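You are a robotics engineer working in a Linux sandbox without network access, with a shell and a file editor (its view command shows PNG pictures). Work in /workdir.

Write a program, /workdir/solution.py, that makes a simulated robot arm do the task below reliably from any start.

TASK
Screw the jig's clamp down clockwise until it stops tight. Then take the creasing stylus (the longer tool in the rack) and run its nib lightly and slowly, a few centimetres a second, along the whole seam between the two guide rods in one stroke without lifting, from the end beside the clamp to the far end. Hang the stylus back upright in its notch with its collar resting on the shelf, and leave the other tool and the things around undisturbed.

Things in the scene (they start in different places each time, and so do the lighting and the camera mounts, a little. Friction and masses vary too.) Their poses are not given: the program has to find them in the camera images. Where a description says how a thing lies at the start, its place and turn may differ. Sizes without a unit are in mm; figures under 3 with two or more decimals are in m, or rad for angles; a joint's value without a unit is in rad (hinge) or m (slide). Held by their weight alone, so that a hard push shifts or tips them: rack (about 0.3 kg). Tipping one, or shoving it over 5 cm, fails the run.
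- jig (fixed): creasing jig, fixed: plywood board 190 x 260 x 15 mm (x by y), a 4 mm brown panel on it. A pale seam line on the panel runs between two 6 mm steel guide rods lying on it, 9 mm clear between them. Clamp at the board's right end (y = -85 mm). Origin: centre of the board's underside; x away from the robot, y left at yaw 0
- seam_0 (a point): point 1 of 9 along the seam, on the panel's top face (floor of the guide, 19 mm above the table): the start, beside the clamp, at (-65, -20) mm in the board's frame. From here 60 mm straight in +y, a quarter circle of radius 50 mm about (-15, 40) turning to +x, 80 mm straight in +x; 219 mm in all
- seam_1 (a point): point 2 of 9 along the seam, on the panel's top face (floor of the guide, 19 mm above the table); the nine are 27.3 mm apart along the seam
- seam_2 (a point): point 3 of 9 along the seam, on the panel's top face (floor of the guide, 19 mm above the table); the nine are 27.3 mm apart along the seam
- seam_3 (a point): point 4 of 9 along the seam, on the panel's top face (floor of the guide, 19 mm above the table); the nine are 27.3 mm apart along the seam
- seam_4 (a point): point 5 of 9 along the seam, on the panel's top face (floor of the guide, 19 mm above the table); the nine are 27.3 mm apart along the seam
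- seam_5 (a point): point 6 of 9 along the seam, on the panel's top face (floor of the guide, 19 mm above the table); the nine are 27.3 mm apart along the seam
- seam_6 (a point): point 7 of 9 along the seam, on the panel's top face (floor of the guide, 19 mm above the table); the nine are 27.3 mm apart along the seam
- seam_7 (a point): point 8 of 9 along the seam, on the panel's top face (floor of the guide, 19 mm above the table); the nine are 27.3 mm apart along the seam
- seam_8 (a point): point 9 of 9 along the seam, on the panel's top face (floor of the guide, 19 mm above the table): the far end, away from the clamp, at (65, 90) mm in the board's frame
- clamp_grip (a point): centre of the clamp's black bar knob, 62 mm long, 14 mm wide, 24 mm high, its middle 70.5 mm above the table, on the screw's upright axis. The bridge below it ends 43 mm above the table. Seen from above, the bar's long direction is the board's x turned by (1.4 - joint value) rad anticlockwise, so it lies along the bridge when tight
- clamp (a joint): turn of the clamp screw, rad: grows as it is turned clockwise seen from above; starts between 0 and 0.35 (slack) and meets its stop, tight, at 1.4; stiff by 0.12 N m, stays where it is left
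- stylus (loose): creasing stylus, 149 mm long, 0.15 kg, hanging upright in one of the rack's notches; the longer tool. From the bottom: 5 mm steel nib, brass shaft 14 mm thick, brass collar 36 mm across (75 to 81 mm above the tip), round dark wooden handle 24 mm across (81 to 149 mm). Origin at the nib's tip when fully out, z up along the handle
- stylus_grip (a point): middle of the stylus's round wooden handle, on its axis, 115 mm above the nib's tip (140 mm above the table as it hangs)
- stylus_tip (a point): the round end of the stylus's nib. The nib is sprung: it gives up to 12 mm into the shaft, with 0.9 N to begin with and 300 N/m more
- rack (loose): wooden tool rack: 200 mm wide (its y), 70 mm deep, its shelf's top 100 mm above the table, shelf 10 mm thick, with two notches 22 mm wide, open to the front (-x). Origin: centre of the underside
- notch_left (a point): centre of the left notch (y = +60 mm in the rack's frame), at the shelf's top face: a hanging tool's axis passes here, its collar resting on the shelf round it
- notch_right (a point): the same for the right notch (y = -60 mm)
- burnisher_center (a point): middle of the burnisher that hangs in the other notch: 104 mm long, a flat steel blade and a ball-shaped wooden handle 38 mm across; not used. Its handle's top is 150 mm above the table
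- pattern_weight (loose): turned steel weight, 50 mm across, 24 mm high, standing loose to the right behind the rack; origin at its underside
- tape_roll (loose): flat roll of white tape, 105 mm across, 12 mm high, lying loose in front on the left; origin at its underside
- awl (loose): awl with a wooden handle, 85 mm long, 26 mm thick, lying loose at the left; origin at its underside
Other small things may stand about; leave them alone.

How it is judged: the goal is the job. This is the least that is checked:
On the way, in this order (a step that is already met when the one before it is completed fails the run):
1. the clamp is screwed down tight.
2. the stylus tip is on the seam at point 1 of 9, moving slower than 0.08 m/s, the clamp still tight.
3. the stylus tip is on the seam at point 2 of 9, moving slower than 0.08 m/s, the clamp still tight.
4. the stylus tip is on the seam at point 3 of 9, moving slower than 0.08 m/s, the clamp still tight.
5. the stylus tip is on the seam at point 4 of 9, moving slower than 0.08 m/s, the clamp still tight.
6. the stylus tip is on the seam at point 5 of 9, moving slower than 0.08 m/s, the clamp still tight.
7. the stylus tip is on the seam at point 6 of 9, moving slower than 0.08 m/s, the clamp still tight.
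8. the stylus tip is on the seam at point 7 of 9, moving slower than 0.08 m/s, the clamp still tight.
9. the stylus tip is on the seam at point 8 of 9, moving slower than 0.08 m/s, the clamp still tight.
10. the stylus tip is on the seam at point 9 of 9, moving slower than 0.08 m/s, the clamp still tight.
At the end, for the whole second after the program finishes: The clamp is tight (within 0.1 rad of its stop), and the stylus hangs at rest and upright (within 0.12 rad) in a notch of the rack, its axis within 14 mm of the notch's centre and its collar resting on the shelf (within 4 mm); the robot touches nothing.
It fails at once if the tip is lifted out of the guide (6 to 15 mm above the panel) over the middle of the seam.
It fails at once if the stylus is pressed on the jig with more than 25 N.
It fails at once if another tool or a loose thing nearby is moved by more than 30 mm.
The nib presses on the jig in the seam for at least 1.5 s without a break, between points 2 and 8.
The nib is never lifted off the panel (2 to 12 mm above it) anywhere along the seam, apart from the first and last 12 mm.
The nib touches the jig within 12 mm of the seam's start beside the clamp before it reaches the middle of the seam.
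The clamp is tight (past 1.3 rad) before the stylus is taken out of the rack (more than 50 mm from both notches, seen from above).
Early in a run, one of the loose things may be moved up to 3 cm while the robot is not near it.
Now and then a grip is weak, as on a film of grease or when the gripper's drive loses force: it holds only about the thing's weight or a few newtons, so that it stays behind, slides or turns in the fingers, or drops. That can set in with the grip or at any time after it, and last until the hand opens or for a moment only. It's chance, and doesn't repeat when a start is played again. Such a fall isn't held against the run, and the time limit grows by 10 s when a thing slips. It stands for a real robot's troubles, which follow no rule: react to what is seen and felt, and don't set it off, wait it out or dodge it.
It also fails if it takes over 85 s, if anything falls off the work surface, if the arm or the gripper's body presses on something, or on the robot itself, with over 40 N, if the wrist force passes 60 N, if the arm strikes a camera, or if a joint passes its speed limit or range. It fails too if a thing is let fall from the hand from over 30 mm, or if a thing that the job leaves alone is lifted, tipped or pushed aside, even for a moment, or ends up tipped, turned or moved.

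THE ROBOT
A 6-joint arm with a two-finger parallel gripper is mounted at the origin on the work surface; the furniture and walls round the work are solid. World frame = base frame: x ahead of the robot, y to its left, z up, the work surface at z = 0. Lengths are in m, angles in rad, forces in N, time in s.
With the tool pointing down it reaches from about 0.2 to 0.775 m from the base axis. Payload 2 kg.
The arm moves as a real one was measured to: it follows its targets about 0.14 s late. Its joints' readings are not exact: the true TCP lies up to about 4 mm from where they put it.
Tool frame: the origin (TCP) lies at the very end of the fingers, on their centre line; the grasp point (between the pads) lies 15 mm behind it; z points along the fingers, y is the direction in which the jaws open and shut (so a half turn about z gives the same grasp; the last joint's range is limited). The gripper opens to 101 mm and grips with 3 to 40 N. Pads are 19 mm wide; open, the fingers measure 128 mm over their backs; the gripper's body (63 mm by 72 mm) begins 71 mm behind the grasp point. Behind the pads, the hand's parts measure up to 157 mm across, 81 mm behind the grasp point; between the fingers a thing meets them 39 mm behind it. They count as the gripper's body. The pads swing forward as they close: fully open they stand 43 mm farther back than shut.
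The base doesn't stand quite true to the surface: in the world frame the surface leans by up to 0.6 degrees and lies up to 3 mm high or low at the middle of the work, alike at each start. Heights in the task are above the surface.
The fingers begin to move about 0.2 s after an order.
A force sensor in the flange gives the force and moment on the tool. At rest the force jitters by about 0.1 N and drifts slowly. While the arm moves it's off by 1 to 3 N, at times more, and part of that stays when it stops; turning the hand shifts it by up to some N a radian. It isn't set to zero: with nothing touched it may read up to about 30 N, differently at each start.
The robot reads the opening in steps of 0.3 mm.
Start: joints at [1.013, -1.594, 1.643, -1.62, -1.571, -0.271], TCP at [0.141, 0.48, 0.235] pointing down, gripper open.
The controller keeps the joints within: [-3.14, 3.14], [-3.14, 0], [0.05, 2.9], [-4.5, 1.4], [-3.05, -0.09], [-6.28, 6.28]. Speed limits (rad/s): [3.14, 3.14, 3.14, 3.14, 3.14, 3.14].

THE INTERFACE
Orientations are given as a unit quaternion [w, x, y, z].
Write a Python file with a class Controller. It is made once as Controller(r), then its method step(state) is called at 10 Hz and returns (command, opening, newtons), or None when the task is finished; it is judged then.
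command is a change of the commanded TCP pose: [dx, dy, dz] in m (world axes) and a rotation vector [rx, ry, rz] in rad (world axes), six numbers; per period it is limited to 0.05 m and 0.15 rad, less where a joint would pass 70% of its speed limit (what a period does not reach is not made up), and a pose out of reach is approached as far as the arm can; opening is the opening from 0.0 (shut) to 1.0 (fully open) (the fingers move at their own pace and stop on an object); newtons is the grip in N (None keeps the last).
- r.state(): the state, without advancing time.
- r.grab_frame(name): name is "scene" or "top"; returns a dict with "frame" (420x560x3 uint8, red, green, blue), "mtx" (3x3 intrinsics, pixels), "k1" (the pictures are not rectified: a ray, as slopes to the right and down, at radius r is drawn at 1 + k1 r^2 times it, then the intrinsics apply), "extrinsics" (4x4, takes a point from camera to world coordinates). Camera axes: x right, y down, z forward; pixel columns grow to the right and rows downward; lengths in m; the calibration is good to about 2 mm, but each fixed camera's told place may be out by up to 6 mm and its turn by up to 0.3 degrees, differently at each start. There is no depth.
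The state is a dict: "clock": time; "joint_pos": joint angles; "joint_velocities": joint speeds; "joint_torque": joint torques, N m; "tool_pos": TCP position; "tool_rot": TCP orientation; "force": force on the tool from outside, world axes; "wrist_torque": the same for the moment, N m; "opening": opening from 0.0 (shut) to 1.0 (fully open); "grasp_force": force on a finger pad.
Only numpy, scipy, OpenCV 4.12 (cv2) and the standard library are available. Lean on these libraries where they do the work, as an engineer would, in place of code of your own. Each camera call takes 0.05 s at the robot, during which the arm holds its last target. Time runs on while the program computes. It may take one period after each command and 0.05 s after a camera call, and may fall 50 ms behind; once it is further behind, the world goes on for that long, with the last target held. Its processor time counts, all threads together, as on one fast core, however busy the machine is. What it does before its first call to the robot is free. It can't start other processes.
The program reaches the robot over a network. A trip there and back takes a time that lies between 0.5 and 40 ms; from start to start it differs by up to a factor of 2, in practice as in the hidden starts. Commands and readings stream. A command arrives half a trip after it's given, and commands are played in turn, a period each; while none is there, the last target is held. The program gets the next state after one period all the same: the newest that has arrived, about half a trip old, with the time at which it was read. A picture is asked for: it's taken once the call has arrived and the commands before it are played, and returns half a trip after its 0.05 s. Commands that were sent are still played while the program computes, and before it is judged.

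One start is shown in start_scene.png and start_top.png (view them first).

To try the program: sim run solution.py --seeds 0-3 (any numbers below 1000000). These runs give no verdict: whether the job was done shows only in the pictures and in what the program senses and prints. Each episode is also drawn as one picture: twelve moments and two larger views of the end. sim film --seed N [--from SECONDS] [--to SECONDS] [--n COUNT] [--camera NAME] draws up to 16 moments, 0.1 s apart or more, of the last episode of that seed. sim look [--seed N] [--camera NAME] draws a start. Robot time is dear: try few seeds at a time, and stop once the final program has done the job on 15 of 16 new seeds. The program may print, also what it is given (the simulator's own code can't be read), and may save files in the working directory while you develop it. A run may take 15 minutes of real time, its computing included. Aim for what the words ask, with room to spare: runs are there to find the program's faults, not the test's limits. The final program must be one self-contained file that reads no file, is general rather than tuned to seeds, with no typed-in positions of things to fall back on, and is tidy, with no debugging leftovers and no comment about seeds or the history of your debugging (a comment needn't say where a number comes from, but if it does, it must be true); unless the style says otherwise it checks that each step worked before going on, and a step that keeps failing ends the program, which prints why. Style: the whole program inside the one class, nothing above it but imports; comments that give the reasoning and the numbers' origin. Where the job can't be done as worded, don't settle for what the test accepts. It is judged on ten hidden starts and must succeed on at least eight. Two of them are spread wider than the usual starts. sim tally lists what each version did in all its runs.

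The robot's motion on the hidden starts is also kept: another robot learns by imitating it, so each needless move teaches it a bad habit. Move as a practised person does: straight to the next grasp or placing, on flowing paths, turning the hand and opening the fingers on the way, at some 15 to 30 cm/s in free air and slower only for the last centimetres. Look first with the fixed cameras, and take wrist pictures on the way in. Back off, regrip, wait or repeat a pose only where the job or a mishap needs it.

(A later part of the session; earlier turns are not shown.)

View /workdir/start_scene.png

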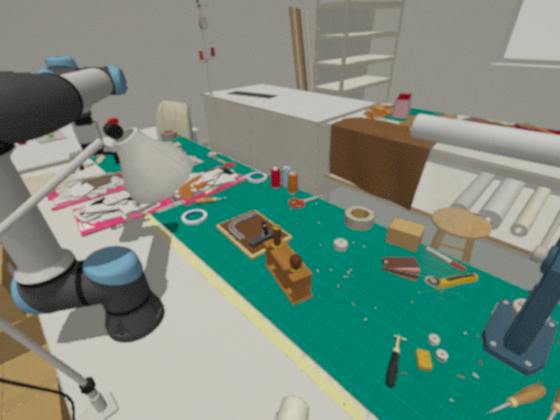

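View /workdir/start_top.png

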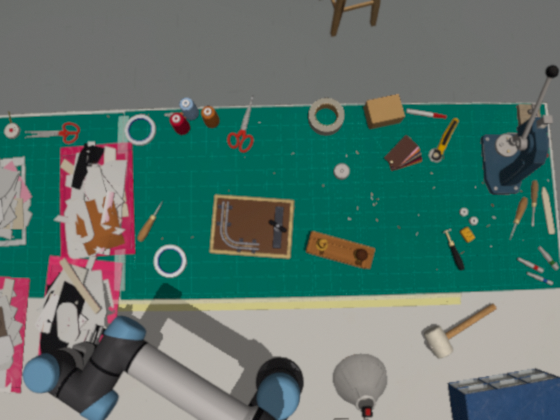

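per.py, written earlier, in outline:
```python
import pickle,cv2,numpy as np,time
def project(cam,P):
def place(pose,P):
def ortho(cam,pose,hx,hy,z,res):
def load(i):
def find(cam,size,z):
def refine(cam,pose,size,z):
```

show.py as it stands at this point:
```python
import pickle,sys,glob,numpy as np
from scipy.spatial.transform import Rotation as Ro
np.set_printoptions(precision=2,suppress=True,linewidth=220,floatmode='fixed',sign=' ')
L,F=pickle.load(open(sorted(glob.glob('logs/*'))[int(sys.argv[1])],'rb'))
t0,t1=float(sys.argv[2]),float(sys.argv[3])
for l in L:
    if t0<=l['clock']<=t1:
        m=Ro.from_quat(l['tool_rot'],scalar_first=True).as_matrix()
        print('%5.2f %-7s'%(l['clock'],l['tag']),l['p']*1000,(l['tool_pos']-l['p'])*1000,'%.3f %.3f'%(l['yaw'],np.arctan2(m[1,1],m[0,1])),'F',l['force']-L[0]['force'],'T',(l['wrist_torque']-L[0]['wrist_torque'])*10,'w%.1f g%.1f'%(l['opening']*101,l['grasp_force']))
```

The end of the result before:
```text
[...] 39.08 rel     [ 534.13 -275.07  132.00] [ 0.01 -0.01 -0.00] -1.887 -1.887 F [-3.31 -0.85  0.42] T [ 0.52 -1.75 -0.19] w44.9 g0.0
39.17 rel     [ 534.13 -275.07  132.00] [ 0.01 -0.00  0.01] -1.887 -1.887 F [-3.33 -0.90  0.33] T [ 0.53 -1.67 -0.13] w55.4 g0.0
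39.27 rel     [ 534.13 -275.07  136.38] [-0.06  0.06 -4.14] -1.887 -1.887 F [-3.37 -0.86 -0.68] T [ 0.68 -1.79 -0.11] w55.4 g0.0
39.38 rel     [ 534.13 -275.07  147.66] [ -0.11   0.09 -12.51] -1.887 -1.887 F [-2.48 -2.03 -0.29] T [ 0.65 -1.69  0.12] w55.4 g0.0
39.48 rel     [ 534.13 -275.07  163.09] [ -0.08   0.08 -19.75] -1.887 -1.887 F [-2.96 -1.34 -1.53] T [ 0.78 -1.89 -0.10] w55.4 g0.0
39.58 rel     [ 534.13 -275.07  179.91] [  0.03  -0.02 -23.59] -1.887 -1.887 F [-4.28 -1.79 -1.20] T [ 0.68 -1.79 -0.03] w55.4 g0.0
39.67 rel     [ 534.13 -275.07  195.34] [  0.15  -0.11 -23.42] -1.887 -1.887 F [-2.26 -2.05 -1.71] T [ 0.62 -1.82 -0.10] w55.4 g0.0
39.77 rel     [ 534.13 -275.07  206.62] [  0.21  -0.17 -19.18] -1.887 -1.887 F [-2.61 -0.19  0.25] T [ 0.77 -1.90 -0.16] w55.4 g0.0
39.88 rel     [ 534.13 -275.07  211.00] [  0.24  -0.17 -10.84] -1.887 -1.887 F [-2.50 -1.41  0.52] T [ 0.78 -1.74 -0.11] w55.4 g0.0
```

```bash
cd /workdir; cat > fr.py <<'E'
import pickle,sys,glob,numpy as np,cv2
from per import *
R=[]
for k in sys.argv[1:]:
    L,F=pickle.load(open(sorted(glob.glob('logs/*'))[int(k)],'rb'));o=[]
    for tag,st,sc,tp in F[1:]:
        u=project(sc,st['tool_pos']-[0,0,.04])
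        im=cv2.resize(cv2.getRectSubPix(sc['frame'],(56,70),tuple(u)),None,fx=7,fy=7,interpolation=cv2.INTER_LANCZOS4)[...,::-1].copy()
        cv2.putText(im,tag,(5,20),0,.7,(255,255,255),2);o.append(im)
    o=o[:8];R+=[np.hstack(o[:4]),np.hstack(o[4:])]
cv2.imwrite('s.png',np.vstack(R))
E
python3 fr.py -1 -2; python3 show.py -2 10 32 | cut -c1-190 | grep -v -E 'torack|carry|back|lift'| awk 'NR%2==0' | cut -c1-14,40-66,80-190
```

View /workdir/s.png

View /workdir/pics/film_29_3.png

```text
10.85 grip     [ 0.00  0.00  0.00] -1.836.09  7.11  0.65] T [ 1.73 -0.47 -0.21] w55.4 g0.0
11.05 grip     [ 0.01  0.01  0.01] -1.836.15  6.71  0.81] T [ 1.61 -0.53 -0.16] w45.2 g0.0
11.25 grip     [ 0.17 -0.06  0.36] -1.836.56  7.20  0.94] T [ 2.13 -1.46 -0.34] w22.8 g36.0
11.45 grip     [ 0.17 -0.07  0.34] -1.836.15  7.60  3.44] T [ 2.46 -0.69 -0.26] w22.8 g36.3
11.65 grip     [ 0.18 -0.06  0.35] -1.836.13  6.96  3.32] T [ 2.33 -0.67 -0.29] w22.8 g36.3
15.68 hover    [-0.22  0.05  2.41] -1.827.47  6.07 -1.08] T [ 1.69 -0.55 -0.07] w22.8 g35.9
15.88 hover    [-0.12  0.03  0.01] -1.827.24  5.90 -0.16] T [ 1.78 -0.58 -0.08] w22.8 g35.9
16.08 hover    [-0.08  0.01 -0.12] -1.827.40  6.79 -0.27] T [ 1.80 -0.60 -0.12] w22.8 g35.9
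16.42 hover    [-0.08  0.02 -0.11] -1.827.05  6.64 -0.52] T [ 1.71 -0.47 -0.18] w22.8 g35.9
16.62 down     [-0.06  0.02  1.80] -1.827.09  6.53 -1.50] T [ 2.06 -0.80 -0.32] w22.8 g35.9
16.82 down     [-0.08  0.03  1.98] -1.827.43  6.31 -0.81] T [ 1.73 -0.62 -0.10] w22.8 g35.9
17.02 down     [-0.09  0.02  1.96] -1.827.92  6.55 -1.11] T [ 1.71 -0.67 -0.32] w22.8 g35.9
17.22 down     [-0.08  0.02  1.98] -1.827.81  6.03 -0.53] T [ 1.47 -0.80  0.02] w22.8 g35.9
17.42 down     [-0.09  0.02  1.98] -1.827.35  6.25 -1.00] T [ 1.77 -0.86 -0.10] w22.8 g35.9
17.62 down     [-0.06  0.01  2.02] -1.827.24  6.94  0.37] T [ 2.00 -0.52 -0.16] w22.8 g36.0
17.82 down     [-0.00  0.01  2.12] -1.827.10  6.78  1.16] T [ 1.94  0.05 -0.13] w22.8 g36.0
18.02 sit      [ 0.01 -0.01  0.24] -1.827.75  7.04  1.32] T [ 1.67  0.32 -0.21] w22.8 g36.0
18.22 sit      [ 0.03 -0.01  0.08] -1.827.93  6.08  1.45] T [ 1.70  0.41 -0.07] w22.8 g36.1
18.42 sit      [ 0.02 -0.01  0.06] -1.827.63  6.37  1.66] T [ 1.51  0.44 -0.11] w22.8 g36.1
18.74 probe    [ 0.03 -0.01  0.07] -1.827.95  6.52  1.29] T [ 1.65  0.43 -0.18] w22.8 g36.1
18.94 probe    [ 0.68 -0.18  0.08] -1.827.99  5.67  1.99] T [ 1.11 -1.25 -0.06] w22.8 g36.1
19.14 probe    [ 0.83 -0.22  0.14] -1.827.60  6.17  1.35] T [ 1.00 -2.95 -0.20] w22.8 g36.1
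19.34 probe    [ 0.84 -0.23  0.14] -1.827.53  6.42  1.25] T [ 1.30 -3.14 -0.15] w22.8 g36.1
19.54 probe    [ 0.85 -0.22  0.15] -1.827.54  6.98  1.44] T [ 1.36 -3.04 -0.22] w22.8 g36.1
19.74 probe    [-0.39  0.10  0.16] -1.827.33  7.06  1.17] T [ 1.41 -2.79 -0.28] w22.8 g36.1
19.94 probe    [-0.64  0.16  0.07] -1.827.32  7.86  1.52] T [ 2.23  0.74 -0.37] w22.8 g36.1
20.14 probe    [-0.69  0.19  0.05] -1.827.39  7.92  1.20] T [ 2.59  1.51 -0.24] w22.8 g36.1
20.34 probe    [-0.68  0.17  0.05] -1.827.08  6.85  1.35] T [ 2.50  1.35 -0.03] w22.8 g36.1
20.54 probe    [-0.69  0.19  0.04] -1.827.21  6.96  1.37] T [ 2.54  1.27 -0.26] w22.8 g36.1
20.74 probe    [-0.67  0.19  0.06] -1.827.62  6.98  1.33] T [ 2.62  1.65 -0.29] w22.8 g36.1
20.94 probe    [-0.77  0.22  0.00] -1.827.20  6.86  1.22] T [ 2.91  4.28 -0.21] w22.8 g36.1
21.14 probe    [-0.91  0.25 -0.08] -1.827.87  7.47  1.88] T [ 3.94  8.66 -0.19] w22.8 g36.1
21.34 probe    [ 0.25 -0.04 -0.13] -1.827.57  7.38  1.65] T [ 3.98  9.21 -0.22] w22.8 g36.1
21.54 probe    [ 0.51 -0.10 -0.05] -1.827.58  7.39  1.37] T [ 3.46  5.21 -0.25] w22.8 g36.1
21.74 probe    [ 0.68 -0.14  0.05] -1.827.89  7.78  2.05] T [ 2.85  0.88 -0.25] w22.8 g36.1
21.94 probe    [ 0.80 -0.18  0.12] -1.827.89  6.79  2.21] T [ 1.71 -2.66 -0.16] w22.8 g36.1
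22.14 stroke   [-0.60 -3.16  0.14] -1.827.12  6.12  1.59] T [-1.11 -1.12 -0.18] w22.8 g36.1
22.34 stroke   [-1.16 -4.80  0.09] -1.827.15  5.84  0.86] T [-1.40  0.18 -0.25] w22.8 g36.2
22.54 stroke   [-1.18 -4.90  0.09] -1.827.78  6.34  0.48] T [-1.57 -0.00 -0.22] w22.8 g36.2
22.74 stroke   [-1.19 -4.90  0.09] -1.827.09  5.58  1.21] T [-1.46 -0.07 -0.20] w22.8 g36.2
22.94 stroke   [-1.19 -4.90  0.09] -1.827.06  4.83  0.44] T [-1.67  0.06 -0.19] w22.8 g36.2
23.14 stroke   [-1.18 -4.90  0.08] -1.827.62  5.66  1.04] T [-1.40  0.31 -0.16] w22.8 g36.2
23.34 stroke   [-1.19 -4.90  0.08] -1.827.07  5.43  0.70] T [-1.56  0.23 -0.06] w22.8 g36.2
23.54 stroke   [-1.18 -4.90  0.10] -1.827.56  6.02  0.18] T [-1.31 -0.04 -0.05] w22.8 g36.2
23.74 stroke   [-1.21 -4.89  0.09] -1.857.89  5.09  1.40] T [-1.64  0.22 -0.24] w22.8 g36.2
23.94 stroke   [-1.68 -4.73  0.07] -1.997.63  5.85  0.22] T [-1.18  0.42 -0.16] w22.8 g36.2
24.14 stroke   [-2.33 -4.43  0.07] -2.137.01  6.41  1.31] T [-1.04  0.58 -0.05] w22.8 g36.2
24.34 stroke   [-2.91 -4.06  0.07] -2.277.33  5.93  0.24] T [-0.62  0.64 -0.13] w22.8 g36.1
24.54 stroke   [-3.45 -3.60  0.06] -2.417.61  7.50  1.47] T [-0.30  0.75 -0.11] w22.8 g36.1
24.74 stroke   [-3.92 -3.06  0.05] -2.557.93  7.13  0.07] T [ 0.01  1.06  0.03] w22.8 g36.1
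24.94 stroke   [-4.30 -2.48  0.05] -2.697.58  5.99  0.73] T [ 0.35  1.20  0.12] w22.8 g36.1
25.14 stroke   [-4.61 -1.84  0.05] -2.837.99  7.55  1.06] T [ 0.64  0.91  0.06] w22.8 g36.1
25.34 stroke   [-4.83 -1.16  0.04] -2.977.64  6.61 -0.39] T [ 0.72  0.96  0.21] w22.8 g36.1
25.54 stroke   [-4.94 -0.47  0.03] -3.117.94  6.07  0.83] T [ 1.49  1.02  0.19] w22.8 g36.1
25.74 stroke   [-4.96  0.25  0.03] -3.25793  6.38  0.97] T [ 1.73  0.95  0.37] w22.8 g36.1
25.94 stroke   [-4.86  0.92  0.04] -3.39741  6.22  0.95] T [ 2.23  0.63  0.30] w22.8 g36.1
26.14 stroke   [-4.82  1.26  0.03] -3.39780  6.91  1.09] T [ 2.13  0.34  0.31] w22.8 g36.1
26.34 stroke   [-4.82  1.29  0.03] -3.39707  6.60 -0.22] T [ 2.15  0.68  0.41] w22.8 g36.1
26.54 stroke   [-4.81  1.29  0.04] -3.39754  5.59  0.84] T [ 2.00  0.78  0.45] w22.8 g36.1
26.74 stroke   [-4.82  1.29  0.03] -3.39719  6.55  0.70] T [ 2.36  0.79  0.41] w22.8 g36.1
26.94 stroke   [-4.81  1.30  0.04] -3.39749  6.17  0.50] T [ 2.03  0.66  0.49] w22.8 g36.1
27.14 stroke   [-4.81  1.29  0.04] -3.39774  7.14  0.96] T [ 2.18  0.38  0.34] w22.8 g36.1
27.34 stroke   [-4.81  1.30  0.04] -3.39784  6.19  1.40] T [ 2.44  0.53  0.24] w22.8 g36.1
27.54 stroke   [-4.81  1.28  0.04] -3.39715  5.98  1.21] T [ 2.09  0.51  0.38] w22.8 g36.1
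27.74 stroke   [-4.81  1.30  0.04] -3.39715  5.51  0.65] T [ 1.83  0.38  0.32] w22.8 g36.1
27.94 stroke   [-4.82  1.29  0.02] -3.39752  5.41  1.33] T [ 2.09  0.83  0.49] w22.8 g36.1
28.14 stroke   [-4.81  1.29  0.04] -3.39794  6.28  0.17] T [ 1.90  0.44  0.42] w22.8 g36.1
28.34 sit2     [-0.45  0.12  0.01] -3.39789  5.11  1.08] T [ 1.65 -1.00  0.27] w22.8 g36.1
28.54 sit2     [-0.03  0.03  0.05] -3.39788  4.87  1.35] T [ 1.35 -1.23  0.43] w22.8 g36.1
28.74 sit2     [-0.00  0.01  0.06] -3.39774  4.42  1.23] T [ 1.28 -0.97  0.43] w22.8 g36.1
29.07 probe2   [ 0.00  0.02  0.07] -3.39771  4.89  1.12] T [ 1.41 -0.96  0.33] w22.8 g36.1
29.27 probe2   [-0.16 -0.62  0.07] -3.39745  4.67  0.99] T [ 0.21 -0.90  0.46] w22.8 g36.1
29.47 probe2   [-0.14 -0.76  0.09] -3.39792  4.93  0.56] T [-0.75 -1.83  0.38] w22.8 g36.1
29.67 probe2   [-0.14 -0.77  0.08] -3.39725  4.15  0.13] T [-1.06 -1.89  0.51] w22.8 g36.1
29.87 probe2   [-0.13 -0.77  0.08] -3.39772  4.77  0.67] T [-0.93 -1.88  0.41] w22.8 g36.1
30.07 probe2   [ 0.21  0.42  0.09] -3.39752  4.64  0.39] T [-0.47 -2.37  0.38] w22.8 g36.1
30.27 probe2   [ 0.25  0.73  0.11] -3.39780  6.02  0.37] T [ 3.06 -3.31  0.39] w22.8 g36.1
30.47 probe2   [ 0.25  0.76  0.11] -3.39794  6.97 -0.44] T [ 3.29 -3.28  0.35] w22.8 g36.1
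30.67 probe2   [ 0.25  0.77  0.09] -3.39723  7.55 -0.04] T [ 3.55 -3.25  0.27] w22.8 g36.1
30.87 probe2   [ 0.25  0.76  0.10] -3.39734  7.15  0.45] T [ 3.49 -3.16  0.34] w22.8 g36.1
31.07 probe2   [ 0.25  0.77  0.09] -3.39781  6.78 -0.20] T [ 3.36 -3.05  0.29] w22.8 g36.1
31.27 probe2   [ 0.27  0.88  0.11] -3.39744  7.12 -0.13] T [ 6.49 -4.07  0.24] w22.8 g36.1
31.47 probe2   [ 0.29  1.04  0.12] -3.39744  7.88  0.43] T [10.42 -4.91  0.28] w22.8 g36.1
31.67 probe2   [-0.02 -0.03  0.14] -3.39744  7.87  0.66] T [11.32 -5.11  0.36] w22.8 g36.1
31.87 probe2   [-0.09 -0.34  0.11] -3.39732  6.56  0.23] T [ 7.74 -3.94  0.26] w22.8 g36.1
```

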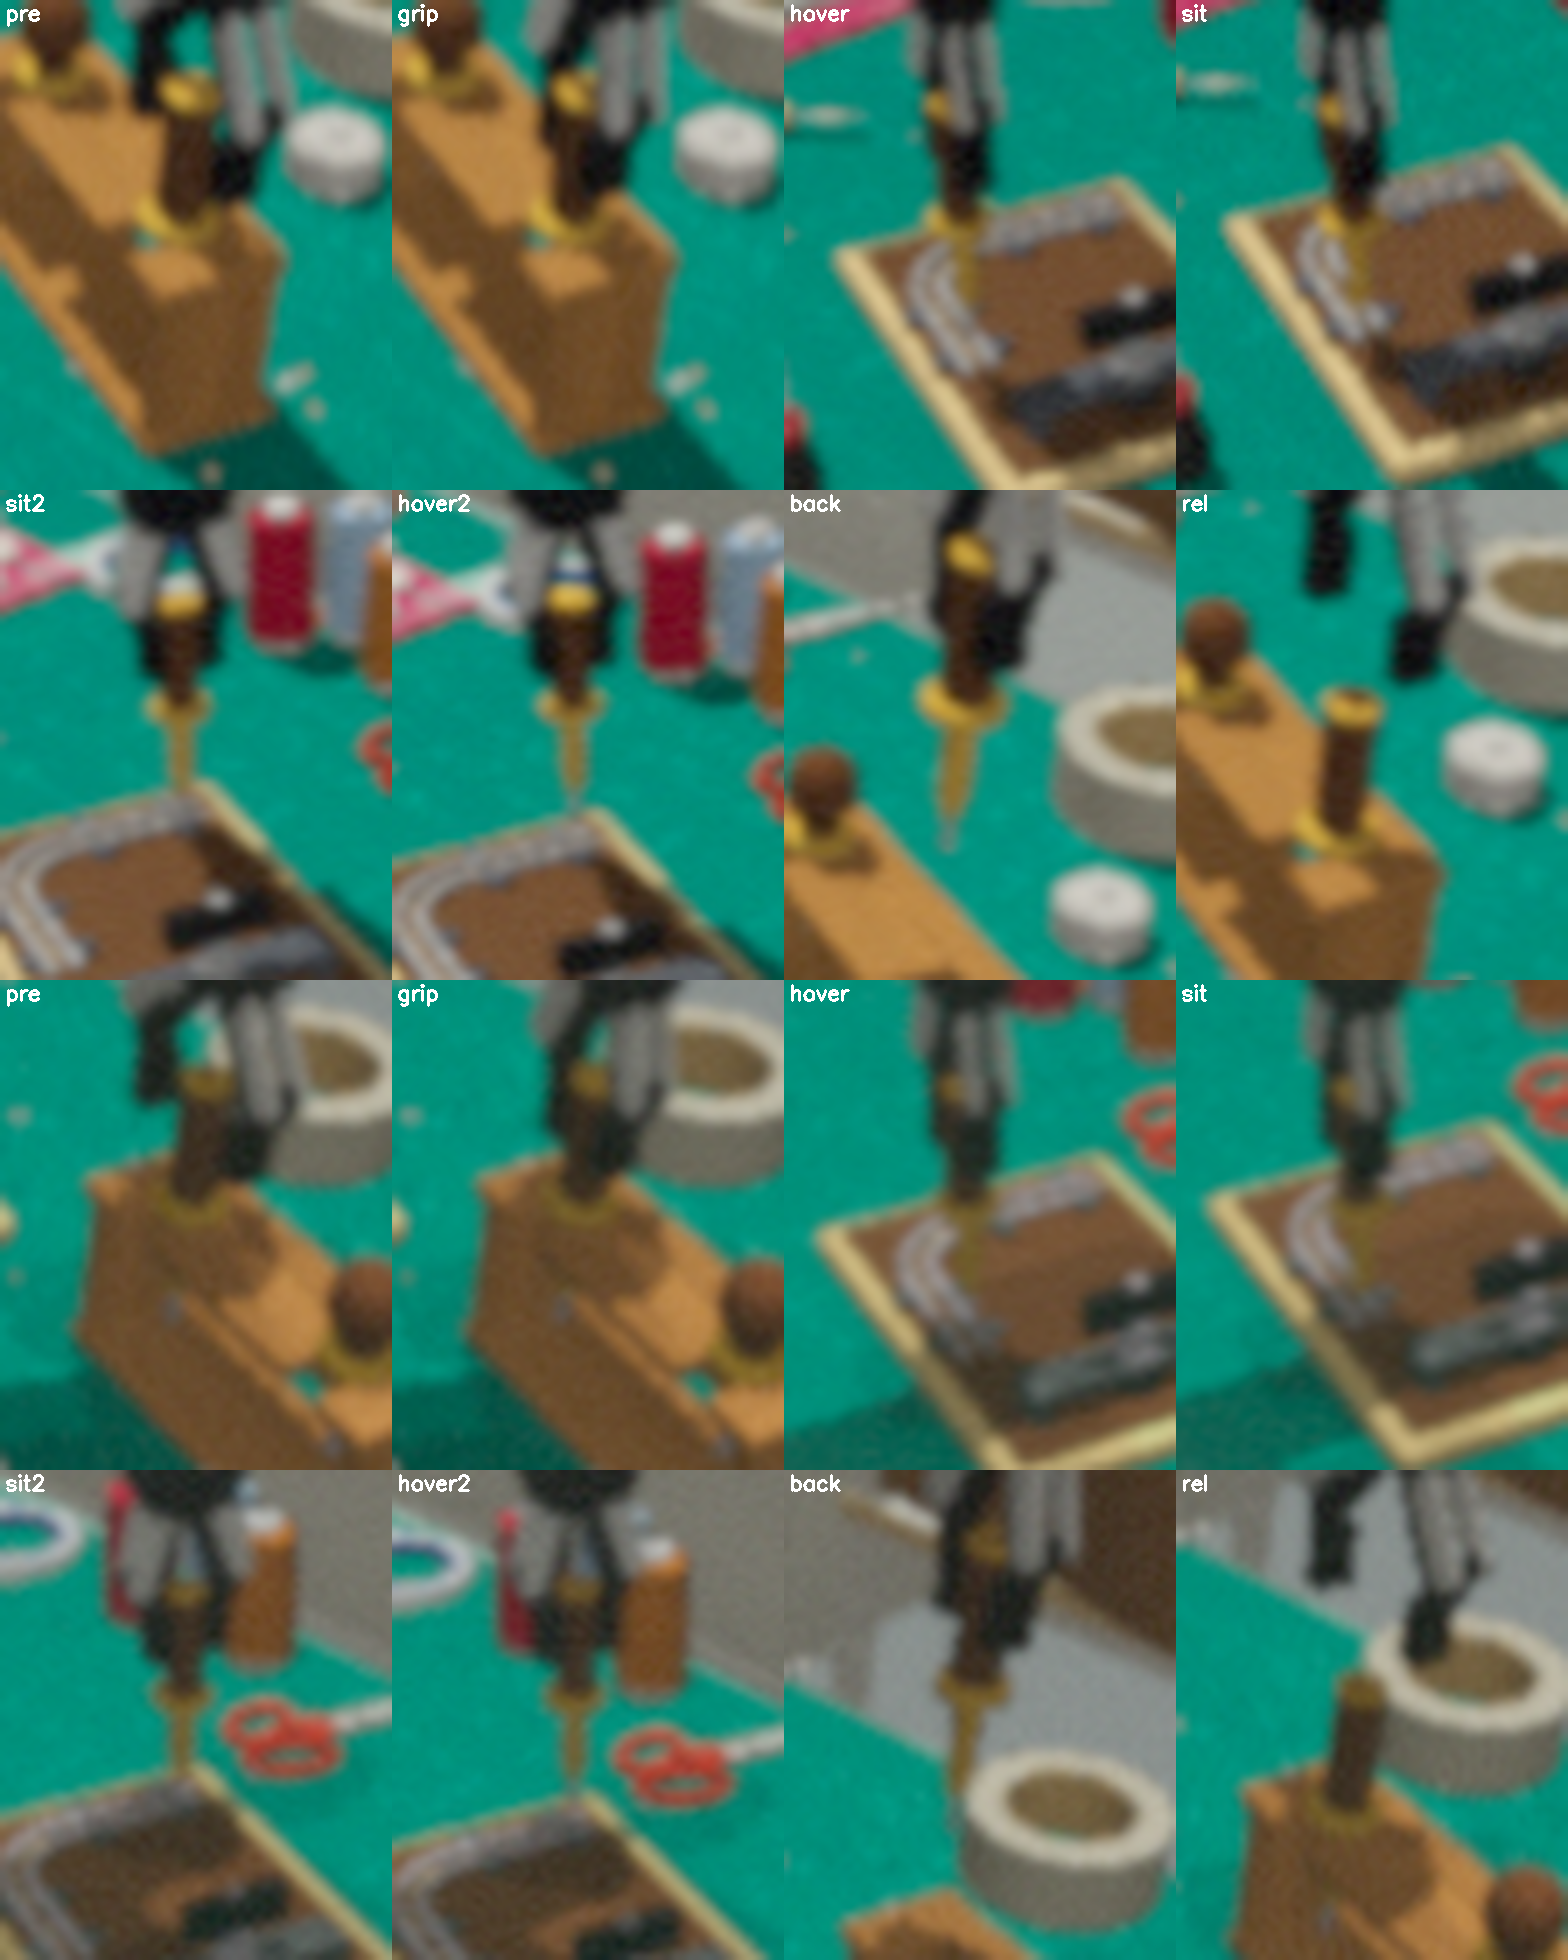

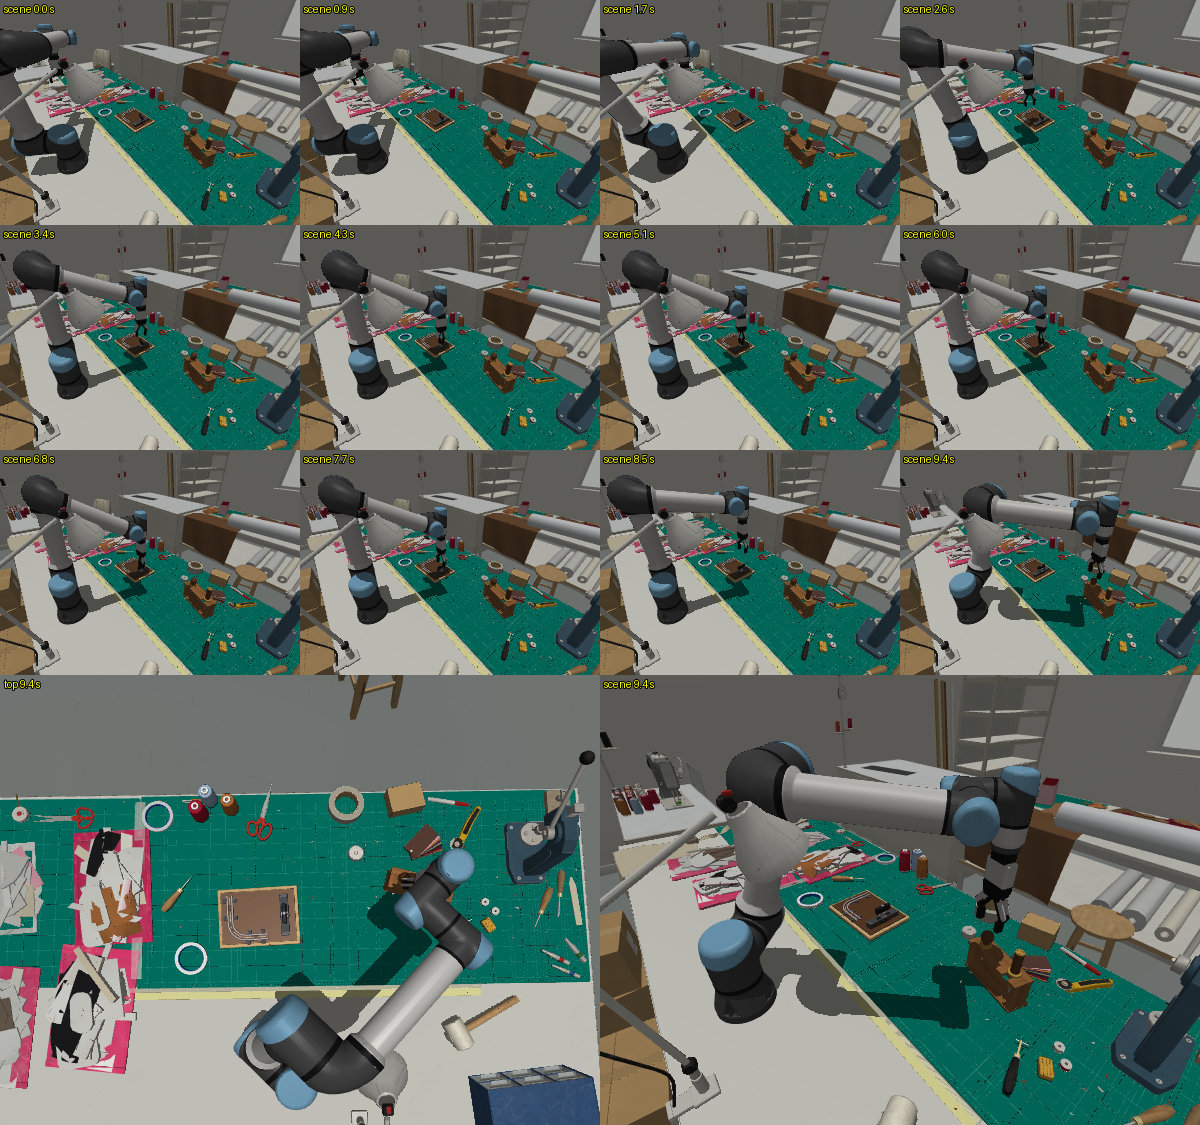

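```bash
cd /workdir; cat > lamp.py <<'E'
from per import *
import glob
from scipy.spatial.transform import Rotation as Ro
np.set_printoptions(precision=4,suppress=True,linewidth=200)
def fk(q):
    T=np.diag([-1.,-1,1,1]);o=[]
    for t,d,a,al in zip(q,[.1625,0,0,.1333,.0997,.0996],[0,-.425,-.3922,0,0,0],[np.pi/2,0,0,np.pi/2,-np.pi/2,0]):
        c,s,ca,sa=np.cos(t),np.sin(t),np.cos(al),np.sin(al)
        T=T@np.array([[c,-s*ca,s*sa,a*c],[s,c*ca,-c*sa,a*s],[0,sa,ca,d],[0,0,0,1]]);o.append(T)
    return o
if __name__=='__main__':
  L,F=pickle.load(open(sorted(glob.glob('logs/*'))[-1],'rb'))
  for l in L[::60]:
    T=fk(l['joint_pos'])[-1];print(T[:3,:3].T@(l['tool_pos']-T[:3,3]),Ro.from_matrix(T[:3,:3].T@Ro.from_quat(l['tool_rot'],scalar_first=True).as_matrix()).as_rotvec())
  o=[]
  for i in range(12):
    c=load(i)
    o.append(np.hstack([c['scene']['frame'][100:220,80:210],c['top']['frame'][300:420,290:420]]))
  cv2.imwrite('s.png',cv2.resize(np.vstack([np.hstack(o[k:k+3]) for k in range(0,12,3)]),None,fx=2.4,fy=2.4,interpolation=cv2.INTER_CUBIC)[...,::-1])
E
python3 lamp.py; sim film --seed 3 --from 9.0 --to 9.4 --n 4 --camera top
```

View /workdir/s.png

```text
[-0.0006 -0.0003  0.2334] [ 0.      0.     -1.5708]
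[-0.0007 -0.0002  0.2333] [ 0.     -0.     -1.5708]
[-0.0006 -0.0004  0.2334] [ 0.      0.     -1.5708]
[-0.0007 -0.      0.2333] [ 0.      0.     -1.5708]
[-0.0005  0.0005  0.2333] [ 0.     -0.     -1.5708]
[0.0001 0.0007 0.2333] [ 0.     -0.     -1.5708]
[-0.0006 -0.0004  0.2334] [ 0.      0.     -1.5708]
picture: /workdir/pics/part_0_3.png
```

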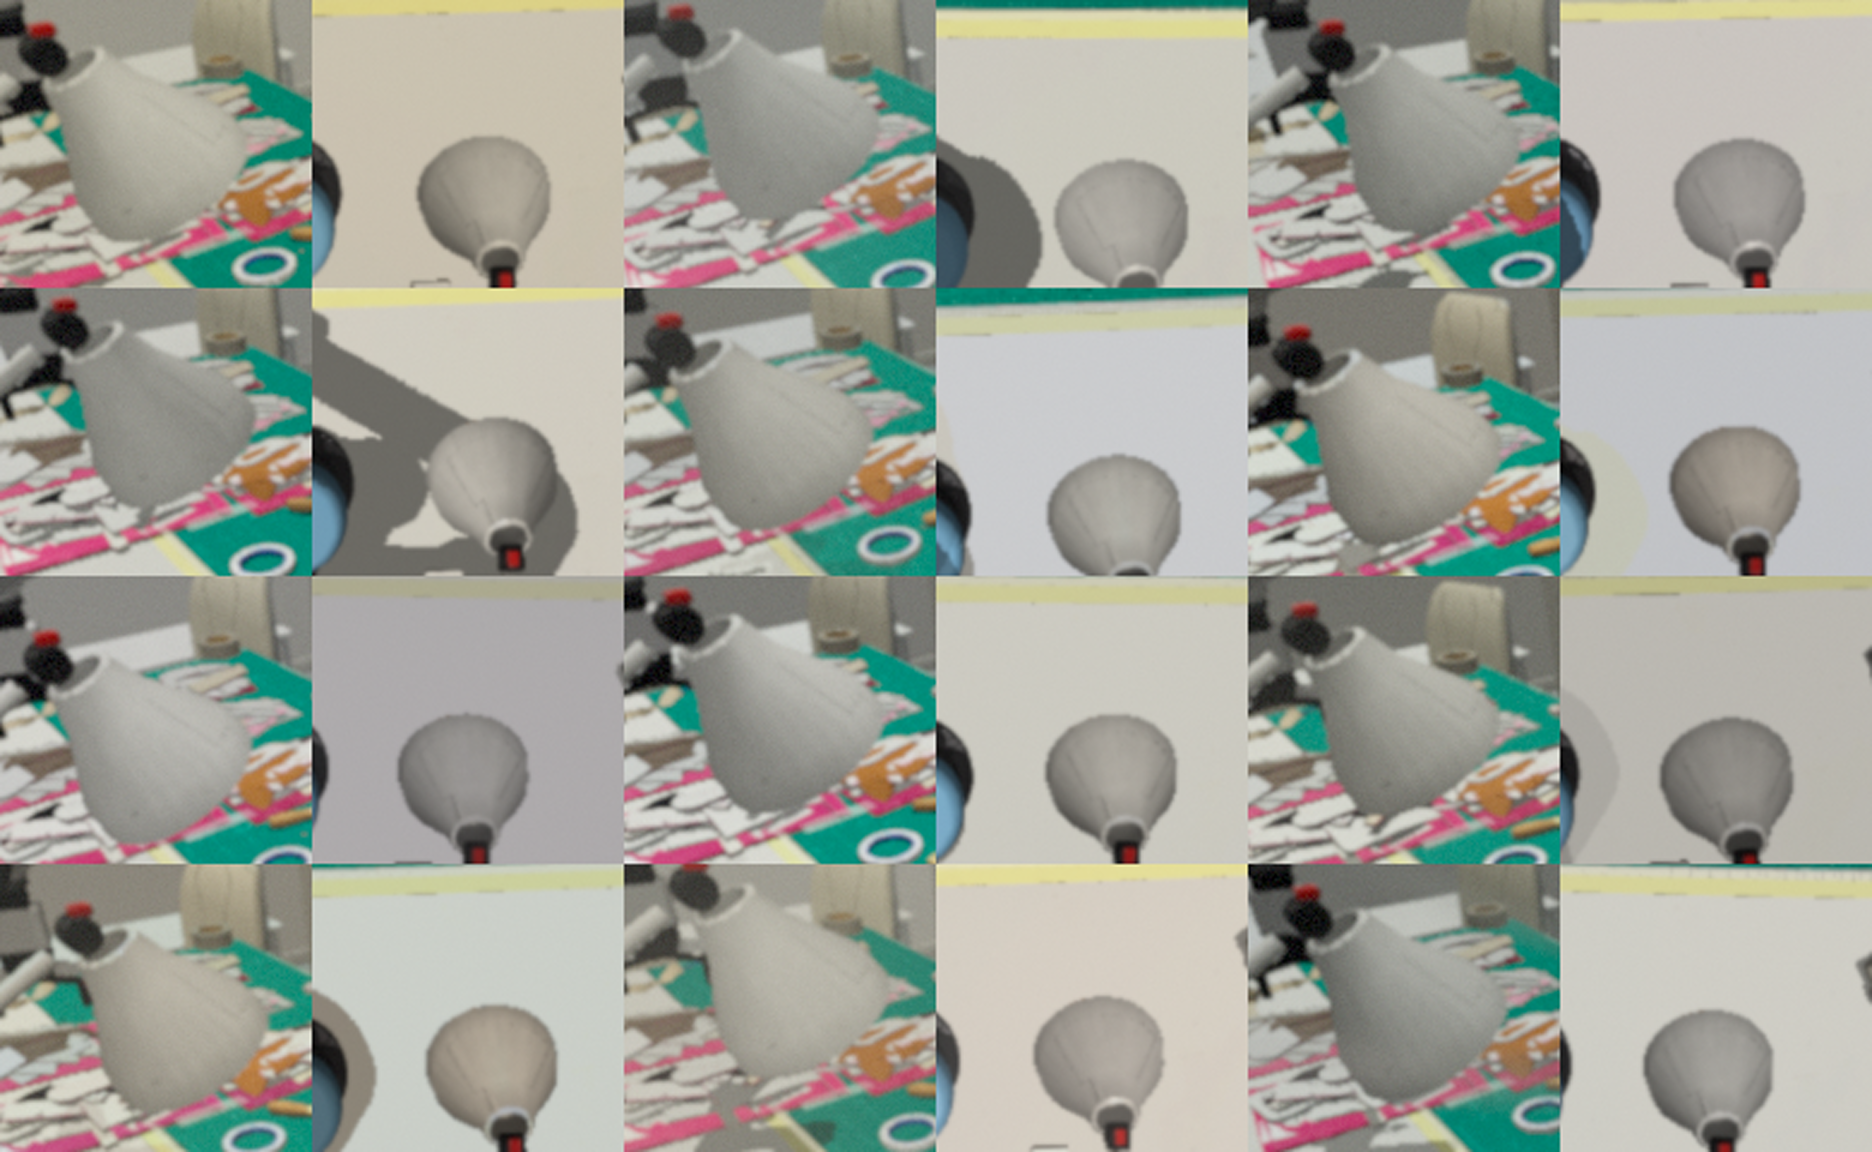

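```bash
cd /workdir; cat > lamp2.py <<'E'
from lamp import *
from scipy.optimize import least_squares
def tri(c,a,b):
    r=least_squares(lambda P:np.r_[project(c['scene'],P)-a,project(c['top'],P)-b],[0,-.25,.4]);return r.x,r.fun
c=load(0)
for a,b in[((97,112),(370.3,416.2)),((112,128),(368,407)),((154,179),(361.3,381))]:print(tri(c,a,b))
# silhouette points of the shade
sc=np.array([(45,85),(62,140),(75,195),(100,232),(140,241),(185,228),(225,195),(247,155),(238,120),(195,95),(150,72),(103,47)])/2.4+[80,100]-.3
tp=(np.array([(418,195),(428,162),(455,142),(487,136),(520,143),(543,165),(551,195),(543,222),(525,250),(474,255),(440,232)])-[312,0])/2.4+[290,300]-.3
def cone(v):
    a=v[:3];b=v[3:6];d=(b-a)/np.linalg.norm(b-a);u=np.cross(d,[0,1,0]);u/=np.linalg.norm(u);w=np.cross(d,u);t=np.linspace(0,2*np.pi,40)[:,None]
    ring=np.cos(t)*u+np.sin(t)*w
    return np.vstack([a+ring*v[6],b+ring*v[7],b+ring*v[7]-d*v[8]])
def res(v):
    P=cone(v);o=[]
    for n,pts in(('scene',sc),('top',tp)):
        h=cv2.convexHull(project(c[n],P).astype(np.float32));o+=[cv2.pointPolygonTest(h,tuple(map(float,p)),True) for p in pts]
    return np.r_[o,(v[:3]-a0)*300]
a0=tri(c,(112,128),(368,407))[0];b0=tri(c,(154,179),(361.3,381))[0]
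r=least_squares(lambda v:res(v-1),np.r_[a0,b0,.022,.07,.01]+1,diff_step=1e-4);print(r.x-1,r.fun.round(1))
np.save('cone.npy',cone(r.x-1))
for f in sorted(glob.glob('logs/*')):
    L,F=pickle.load(open(f,'rb'));l=min(L,key=lambda l:l['joint_pos'][0]);print(l['joint_pos'],l['tool_pos'],fk(l['joint_pos'])[1][:3,3])
E
python3 lamp2.py
```

View /workdir/pics/part_0_3.png

```text
(array([ 0.0525, -0.1823,  0.5827]), array([-1.3591,  0.0843,  0.4505, -2.111 ]))
(array([ 0.0646, -0.1827,  0.557 ]), array([-1.6425,  0.1095,  0.5975, -2.4315]))
(array([ 0.1006, -0.187 ,  0.4605]), array([-3.3817,  0.2678,  1.4933, -4.416 ]))
[ 0.0651 -0.1861  0.5577  0.1039 -0.1823  0.4682  0.0204  0.0597  0.0179] [-0.4  0.6 -0.1 -0.4 -0.2 -1.5 -1.  -1.2 -2.7 -0.5 -0.5 -0.9 -1.1  0.2  1.8  3.2  2.9  1.1 -0.1 -0.8  1.8  0.6  0.8  0.1 -1.   0.2]
[-0.5737 -1.1411  1.3179 -1.7473 -1.5708 -0.3084] [ 0.6295 -0.2472  0.1469] [ 0.1487 -0.0961  0.5489]
[-0.7005 -1.3162  1.5768 -1.8303 -1.5708 -0.3838] [ 0.534  -0.2749  0.1397] [ 0.0818 -0.069   0.5738]
```

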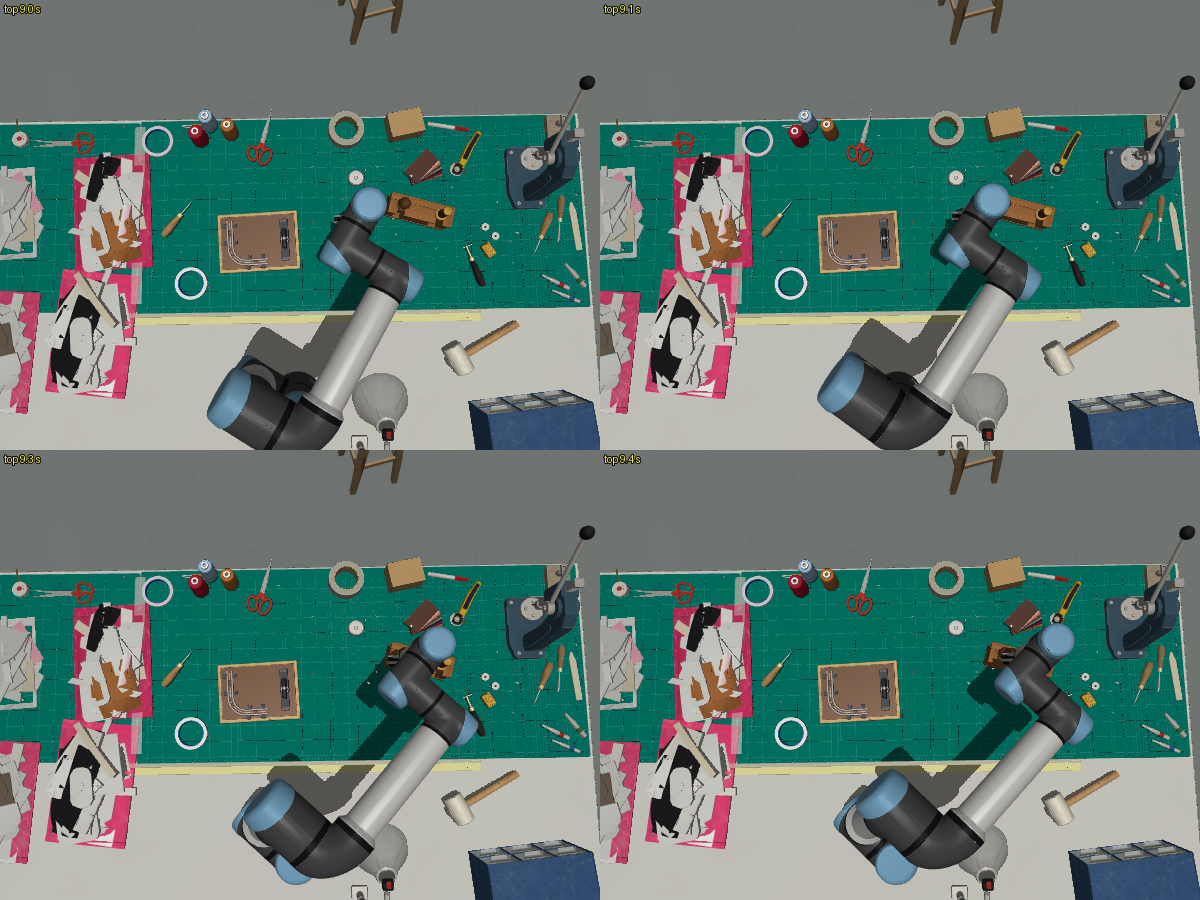

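```bash
cd /workdir; cat > lamp3.py <<'E'
from lamp import *
from scipy.optimize import least_squares
from scipy.spatial import ConvexHull
def tri(c,a,b):
    r=least_squares(lambda P:np.r_[project(c['scene'],P)-a,project(c['top'],P)-b],[0,-.25,.4]);return r.x,r.fun
def red(im,x0,x1,y0,y1):
    p=im[y0:y1,x0:x1].astype(float);w=np.clip(p[...,0]-p[...,1:].max(-1)*2-10,0,None)
    if w.sum()<50:return None
    Y,X=np.mgrid[y0:y1,x0:x1];return np.array([(w*X).sum(),(w*Y).sum()])/w.sum()
def Rh(lean,tilt):
    return (Ro.from_euler('z',lean-np.pi/2)*Ro.from_euler('x',-tilt)*Ro.from_euler('z',-np.pi/2)*Ro.from_rotvec(np.array([1,1,0])*np.pi/2**.5)*Ro.from_euler('z',np.pi/2)).as_matrix()
def ik(p,z):
    W=p-z*.333;r=np.hypot(*W[:2]);q1=np.arctan2(W[1],W[0])-np.arcsin(.1333/r)
    e=np.array([np.cos(q1),np.sin(q1),0]);n=np.array([-e[1],e[0],0])
    d=np.cross(n,z);d/=np.linalg.norm(d)   # from wrist 1 to wrist 2
    V=W+d*.0997-n*.1333;a,b=V@e,V[2]-.1625;D=np.hypot(a,b)
    if D>.815:return None
    sh=np.arctan2(b,a)+np.arccos((D*D+.425**2-.3922**2)/(2*D*.425))
    return q1,e*.425*np.cos(sh)+[0,0,.1625+.425*np.sin(sh)],V,D,n
C=np.load('cone.npy');t=np.linspace(0,1,8)[:,None,None]
LP=np.vstack([(C[:40]*t+C[80:]*(1-t)).reshape(-1,3),C,np.array([.055,-.184,.572])+.016*np.r_[np.eye(3),-np.eye(3)],np.linspace([.045,-.184,.56],[-.2,-.2,.4],10)])
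def seg(a,b):
    u=np.clip((LP-a)@(b-a)/((b-a)@(b-a)),0,1);return np.linalg.norm(LP-a-u[:,None]*(b-a),axis=1).min()
def clear(p,z):
    s=ik(np.array(p),z)
    if s is None:return -1,0,1
    q1,E,V,D,n=s;f=(V-E)/.3922;E=E+n*.007;V=V+n*.007
    return min(seg(E,V)-.04,seg(E+n*.02,E+f*.06)-.058),q1,D
def zax(lean,t):return -np.array([np.sin(t)*np.cos(lean),np.sin(t)*np.sin(lean),np.cos(t)])
if __name__=='__main__':
  o=[]
  for i in range(24):
    c=load(i);a=red(c['scene']['frame'],85,120,95,125);b=red(c['top']['frame'],350,385,395,420)
    if a is not None and b is not None and b[1]<415:o.append(tri(c,a,b)[0])
  print(np.array(o))
  L,F=pickle.load(open(sorted(glob.glob('logs/*'))[-1],'rb'));l=min(L,key=lambda l:l['joint_pos'][0]);print(ik(l['tool_pos'],zax(0,0)),clear(l['tool_pos'],zax(0,0)))
  c=load(2);P=least_squares(lambda P:project(c['top'],np.r_[P,.585])-[426.5,177.3],[.5,-.4]).x;print(P,clear(np.r_[P,.2],zax(0,0)))
  for x in(.33,.38,.45,.55,.63,.68):
    for y in(-.2,-.27,-.34,-.41,-.47,-.52):
      row=[]
      for t in(0,15,30,45,60):
        best=max((min(clear([x,y,z],zax(le,np.radians(t)))[0]-(clear([x,y,z],zax(le,np.radians(t)))[2]>.78) for z in(.135,.2,.29)),le) for le in np.arange(0,1.9,.15))
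        row.append('%5.0f l%.2f q%.2f'%(best[0]*1000,best[1],clear([x,y,.14],zax(best[1],np.radians(t)))[1]))
      print(x,y,' | '.join(row))
E
python3 lamp3.py
```

```text
[[ 0.0501 -0.1855  0.5836]
 [ 0.0523 -0.1848  0.5892]
 [ 0.0502 -0.1921  0.5849]
 [ 0.0558 -0.1824  0.5839]]
(np.float64(-0.6993049411055219), array([ 0.0819, -0.0689,  0.5738]), array([ 0.3719, -0.3128,  0.4727]), np.float64(0.5765052964740262), array([0.6437, 0.7653, 0.    ])) (np.float64(0.004023474797759441), np.float64(-0.6993049411055219), np.float64(0.5765052964740262))
[ 0.5428 -0.3196] (np.float64(-0.0015245505117954458), np.float64(-0.7453711660261493), np.float64(0.6352274412513901))
0.33 -0.2   -38 l1.80 q-0.90 |   -10 l0.45 q-0.69 |    27 l1.20 q-0.46 |    56 l1.50 q-0.29 |    79 l1.80 q-0.21
0.33 -0.27   -38 l1.80 q-1.00 |   -26 l0.00 q-0.85 |     4 l0.60 q-0.63 |    30 l0.75 q-0.48 |    60 l1.80 q-0.49
0.33 -0.34   -38 l1.80 q-1.09 |   -30 l0.00 q-0.94 |    -8 l0.15 q-0.80 |    11 l0.60 q-0.61 |    33 l1.80 q-0.73
0.33 -0.41   -37 l1.80 q-1.15 |   -33 l0.00 q-1.01 |   -19 l0.45 q-0.84 |    -8 l0.75 q-0.70 |     3 l0.00 q-0.77
0.33 -0.47   -39 l1.80 q-1.19 |   -37 l1.05 q-1.06 |   -30 l0.60 q-0.90 |   -24 l0.75 q-0.78 |    -1 l0.15 q-0.79
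0.33 -0.52   -53 l1.80 q-1.22 |   -38 l1.80 q-1.20 |   -37 l1.80 q-1.18 |   -33 l0.30 q-0.87 |   -13 l0.30 q-0.80
0.38 -0.2   -32 l1.80 q-0.80 |     9 l0.60 q-0.61 |    40 l0.75 q-0.44 |    64 l1.05 q-0.26 |    77 l1.50 q-0.12
0.38 -0.27   -36 l1.80 q-0.91 |    -7 l0.15 q-0.76 |    21 l0.60 q-0.57 |    43 l0.90 q-0.41 |    55 l1.35 q-0.28
0.38 -0.34   -39 l1.80 q-0.99 |   -14 l0.15 q-0.85 |     4 l0.60 q-0.68 |    22 l0.90 q-0.53 |    34 l0.00 q-0.65
0.38 -0.41   -37 l1.80 q-1.06 |   -22 l0.45 q-0.91 |   -11 l0.75 q-0.76 |    -1 l0.90 q-0.64 |    31 l0.15 q-0.68
0.38 -0.47   -44 l1.80 q-1.11 |   -33 l0.90 q-0.98 |   -24 l0.90 q-0.84 |   -13 l0.15 q-0.80 |    20 l0.30 q-0.71
0.38 -0.52   -54 l1.80 q-1.15 |   -38 l1.65 q-1.10 |   -36 l1.35 q-0.95 |   -18 l0.30 q-0.82 |     2 l0.45 q-0.73
0.45 -0.2    -4 l1.80 q-0.69 |    31 l0.60 q-0.53 |    55 l1.05 q-0.36 |    67 l1.35 q-0.21 |    87 l0.30 q-0.34
0.45 -0.27   -16 l1.80 q-0.80 |    15 l0.45 q-0.65 |    35 l1.05 q-0.48 |    49 l1.35 q-0.35 |    76 l0.30 q-0.43
0.45 -0.34   -21 l1.80 q-0.89 |     1 l0.75 q-0.73 |    17 l1.05 q-0.59 |    29 l0.45 q-0.54 |    57 l0.45 q-0.47
0.45 -0.41   -32 l1.80 q-0.96 |   -14 l1.05 q-0.82 |    -4 l1.20 q-0.70 |    20 l0.30 q-0.64 |    53 l0.45 q-0.56
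0.45 -0.47   -50 l1.80 q-1.01 |   -29 l1.50 q-0.93 |   -15 l0.45 q-0.77 |    10 l0.45 q-0.68 |    29 l0.60 q-0.60
0.45 -0.52   -54 l1.80 q-1.05 |   -40 l0.60 q-0.93 |   -22 l0.45 q-0.82 |    -1 l0.60 q-0.72 |    31 l0.60 q-0.65
0.55 -0.2    23 l1.80 q-0.58 |    43 l1.65 q-0.45 |    62 l0.75 q-0.33 |    93 l0.60 q-0.27 |   129 l0.75 q-0.18
0.55 -0.27     3 l1.80 q-0.68 |    23 l1.65 q-0.56 |    47 l0.60 q-0.44 |    79 l0.60 q-0.36 |   111 l0.75 q-0.27
0.55 -0.34   -17 l1.80 q-0.76 |     6 l0.45 q-0.64 |    32 l0.60 q-0.53 |    57 l0.75 q-0.42 |    97 l0.75 q-0.36
0.55 -0.41   -28 l1.80 q-0.84 |    -5 l0.45 q-0.72 |    19 l0.75 q-0.60 |    48 l0.75 q-0.51 |    89 l0.75 q-0.44
0.55 -0.47   -37 l1.80 q-0.89 |   -14 l0.75 q-0.77 |    12 l0.75 q-0.66 |    29 l0.90 q-0.57 |    52 l0.90 q-0.50
0.55 -0.52 -1025 l1.80 q-0.93 |   -24 l1.05 q-0.82 |     2 l0.90 q-0.71 |    27 l0.90 q-0.62 |    50 l0.90 q-0.55
0.63 -0.2    24 l1.80 q-0.51 |    55 l0.60 q-0.40 |    82 l0.90 q-0.28 |   108 l1.05 q-0.17 |   145 l1.05 q-0.11
0.63 -0.27    11 l1.80 q-0.60 |    41 l0.75 q-0.48 |    67 l0.90 q-0.37 |    90 l1.05 q-0.27 |   122 l1.05 q-0.20
0.63 -0.34     1 l1.80 q-0.68 |    26 l0.90 q-0.56 |    49 l1.05 q-0.45 |    76 l1.05 q-0.36 |   103 l1.05 q-0.29
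0.63 -0.41  -999 l1.80 q-0.76 |    10 l1.20 q-0.64 |    38 l1.05 q-0.53 |    66 l1.05 q-0.44 |    91 l1.05 q-0.37
0.63 -0.47 -2000 l1.80 q-0.81 |    -1 l1.35 q-0.71 |    24 l1.20 q-0.60 |    64 l1.05 q-0.51 |    86 l1.05 q-0.44
0.63 -0.52 -2000 l1.80 q-0.85 |   -12 l1.65 q-0.78 |    10 l1.35 q-0.67 |    40 l1.20 q-0.57 |    89 l1.05 q-0.50
0.68 -0.2    40 l1.80 q-0.48 |    66 l1.05 q-0.35 |    90 l1.20 q-0.24 |   121 l1.20 q-0.15 |   154 l1.20 q-0.08
0.68 -0.27    26 l1.80 q-0.56 |    49 l1.20 q-0.44 |    75 l1.20 q-0.33 |   103 l1.20 q-0.24 |   129 l1.20 q-0.17
0.68 -0.34  -967 l1.80 q-0.64 |    34 l1.35 q-0.53 |    63 l1.20 q-0.42 |    89 l1.20 q-0.33 |   111 l1.20 q-0.26
0.68 -0.41 -2000 l1.80 q-0.71 |    15 l1.65 q-0.63 |    43 l1.35 q-0.51 |    81 l1.20 q-0.41 |   100 l1.20 q-0.35
0.68 -0.47 -2000 l1.80 q-0.77 |  -949 l1.50 q-0.68 |    41 l1.35 q-0.58 |    81 l1.20 q-0.48 |    96 l1.20 q-0.42
0.68 -0.52 -2000 l1.80 q-0.81 |  -919 l1.65 q-0.74 |    28 l1.50 q-0.65 |    55 l1.35 q-0.55 |   100 l1.20 q-0.47
```

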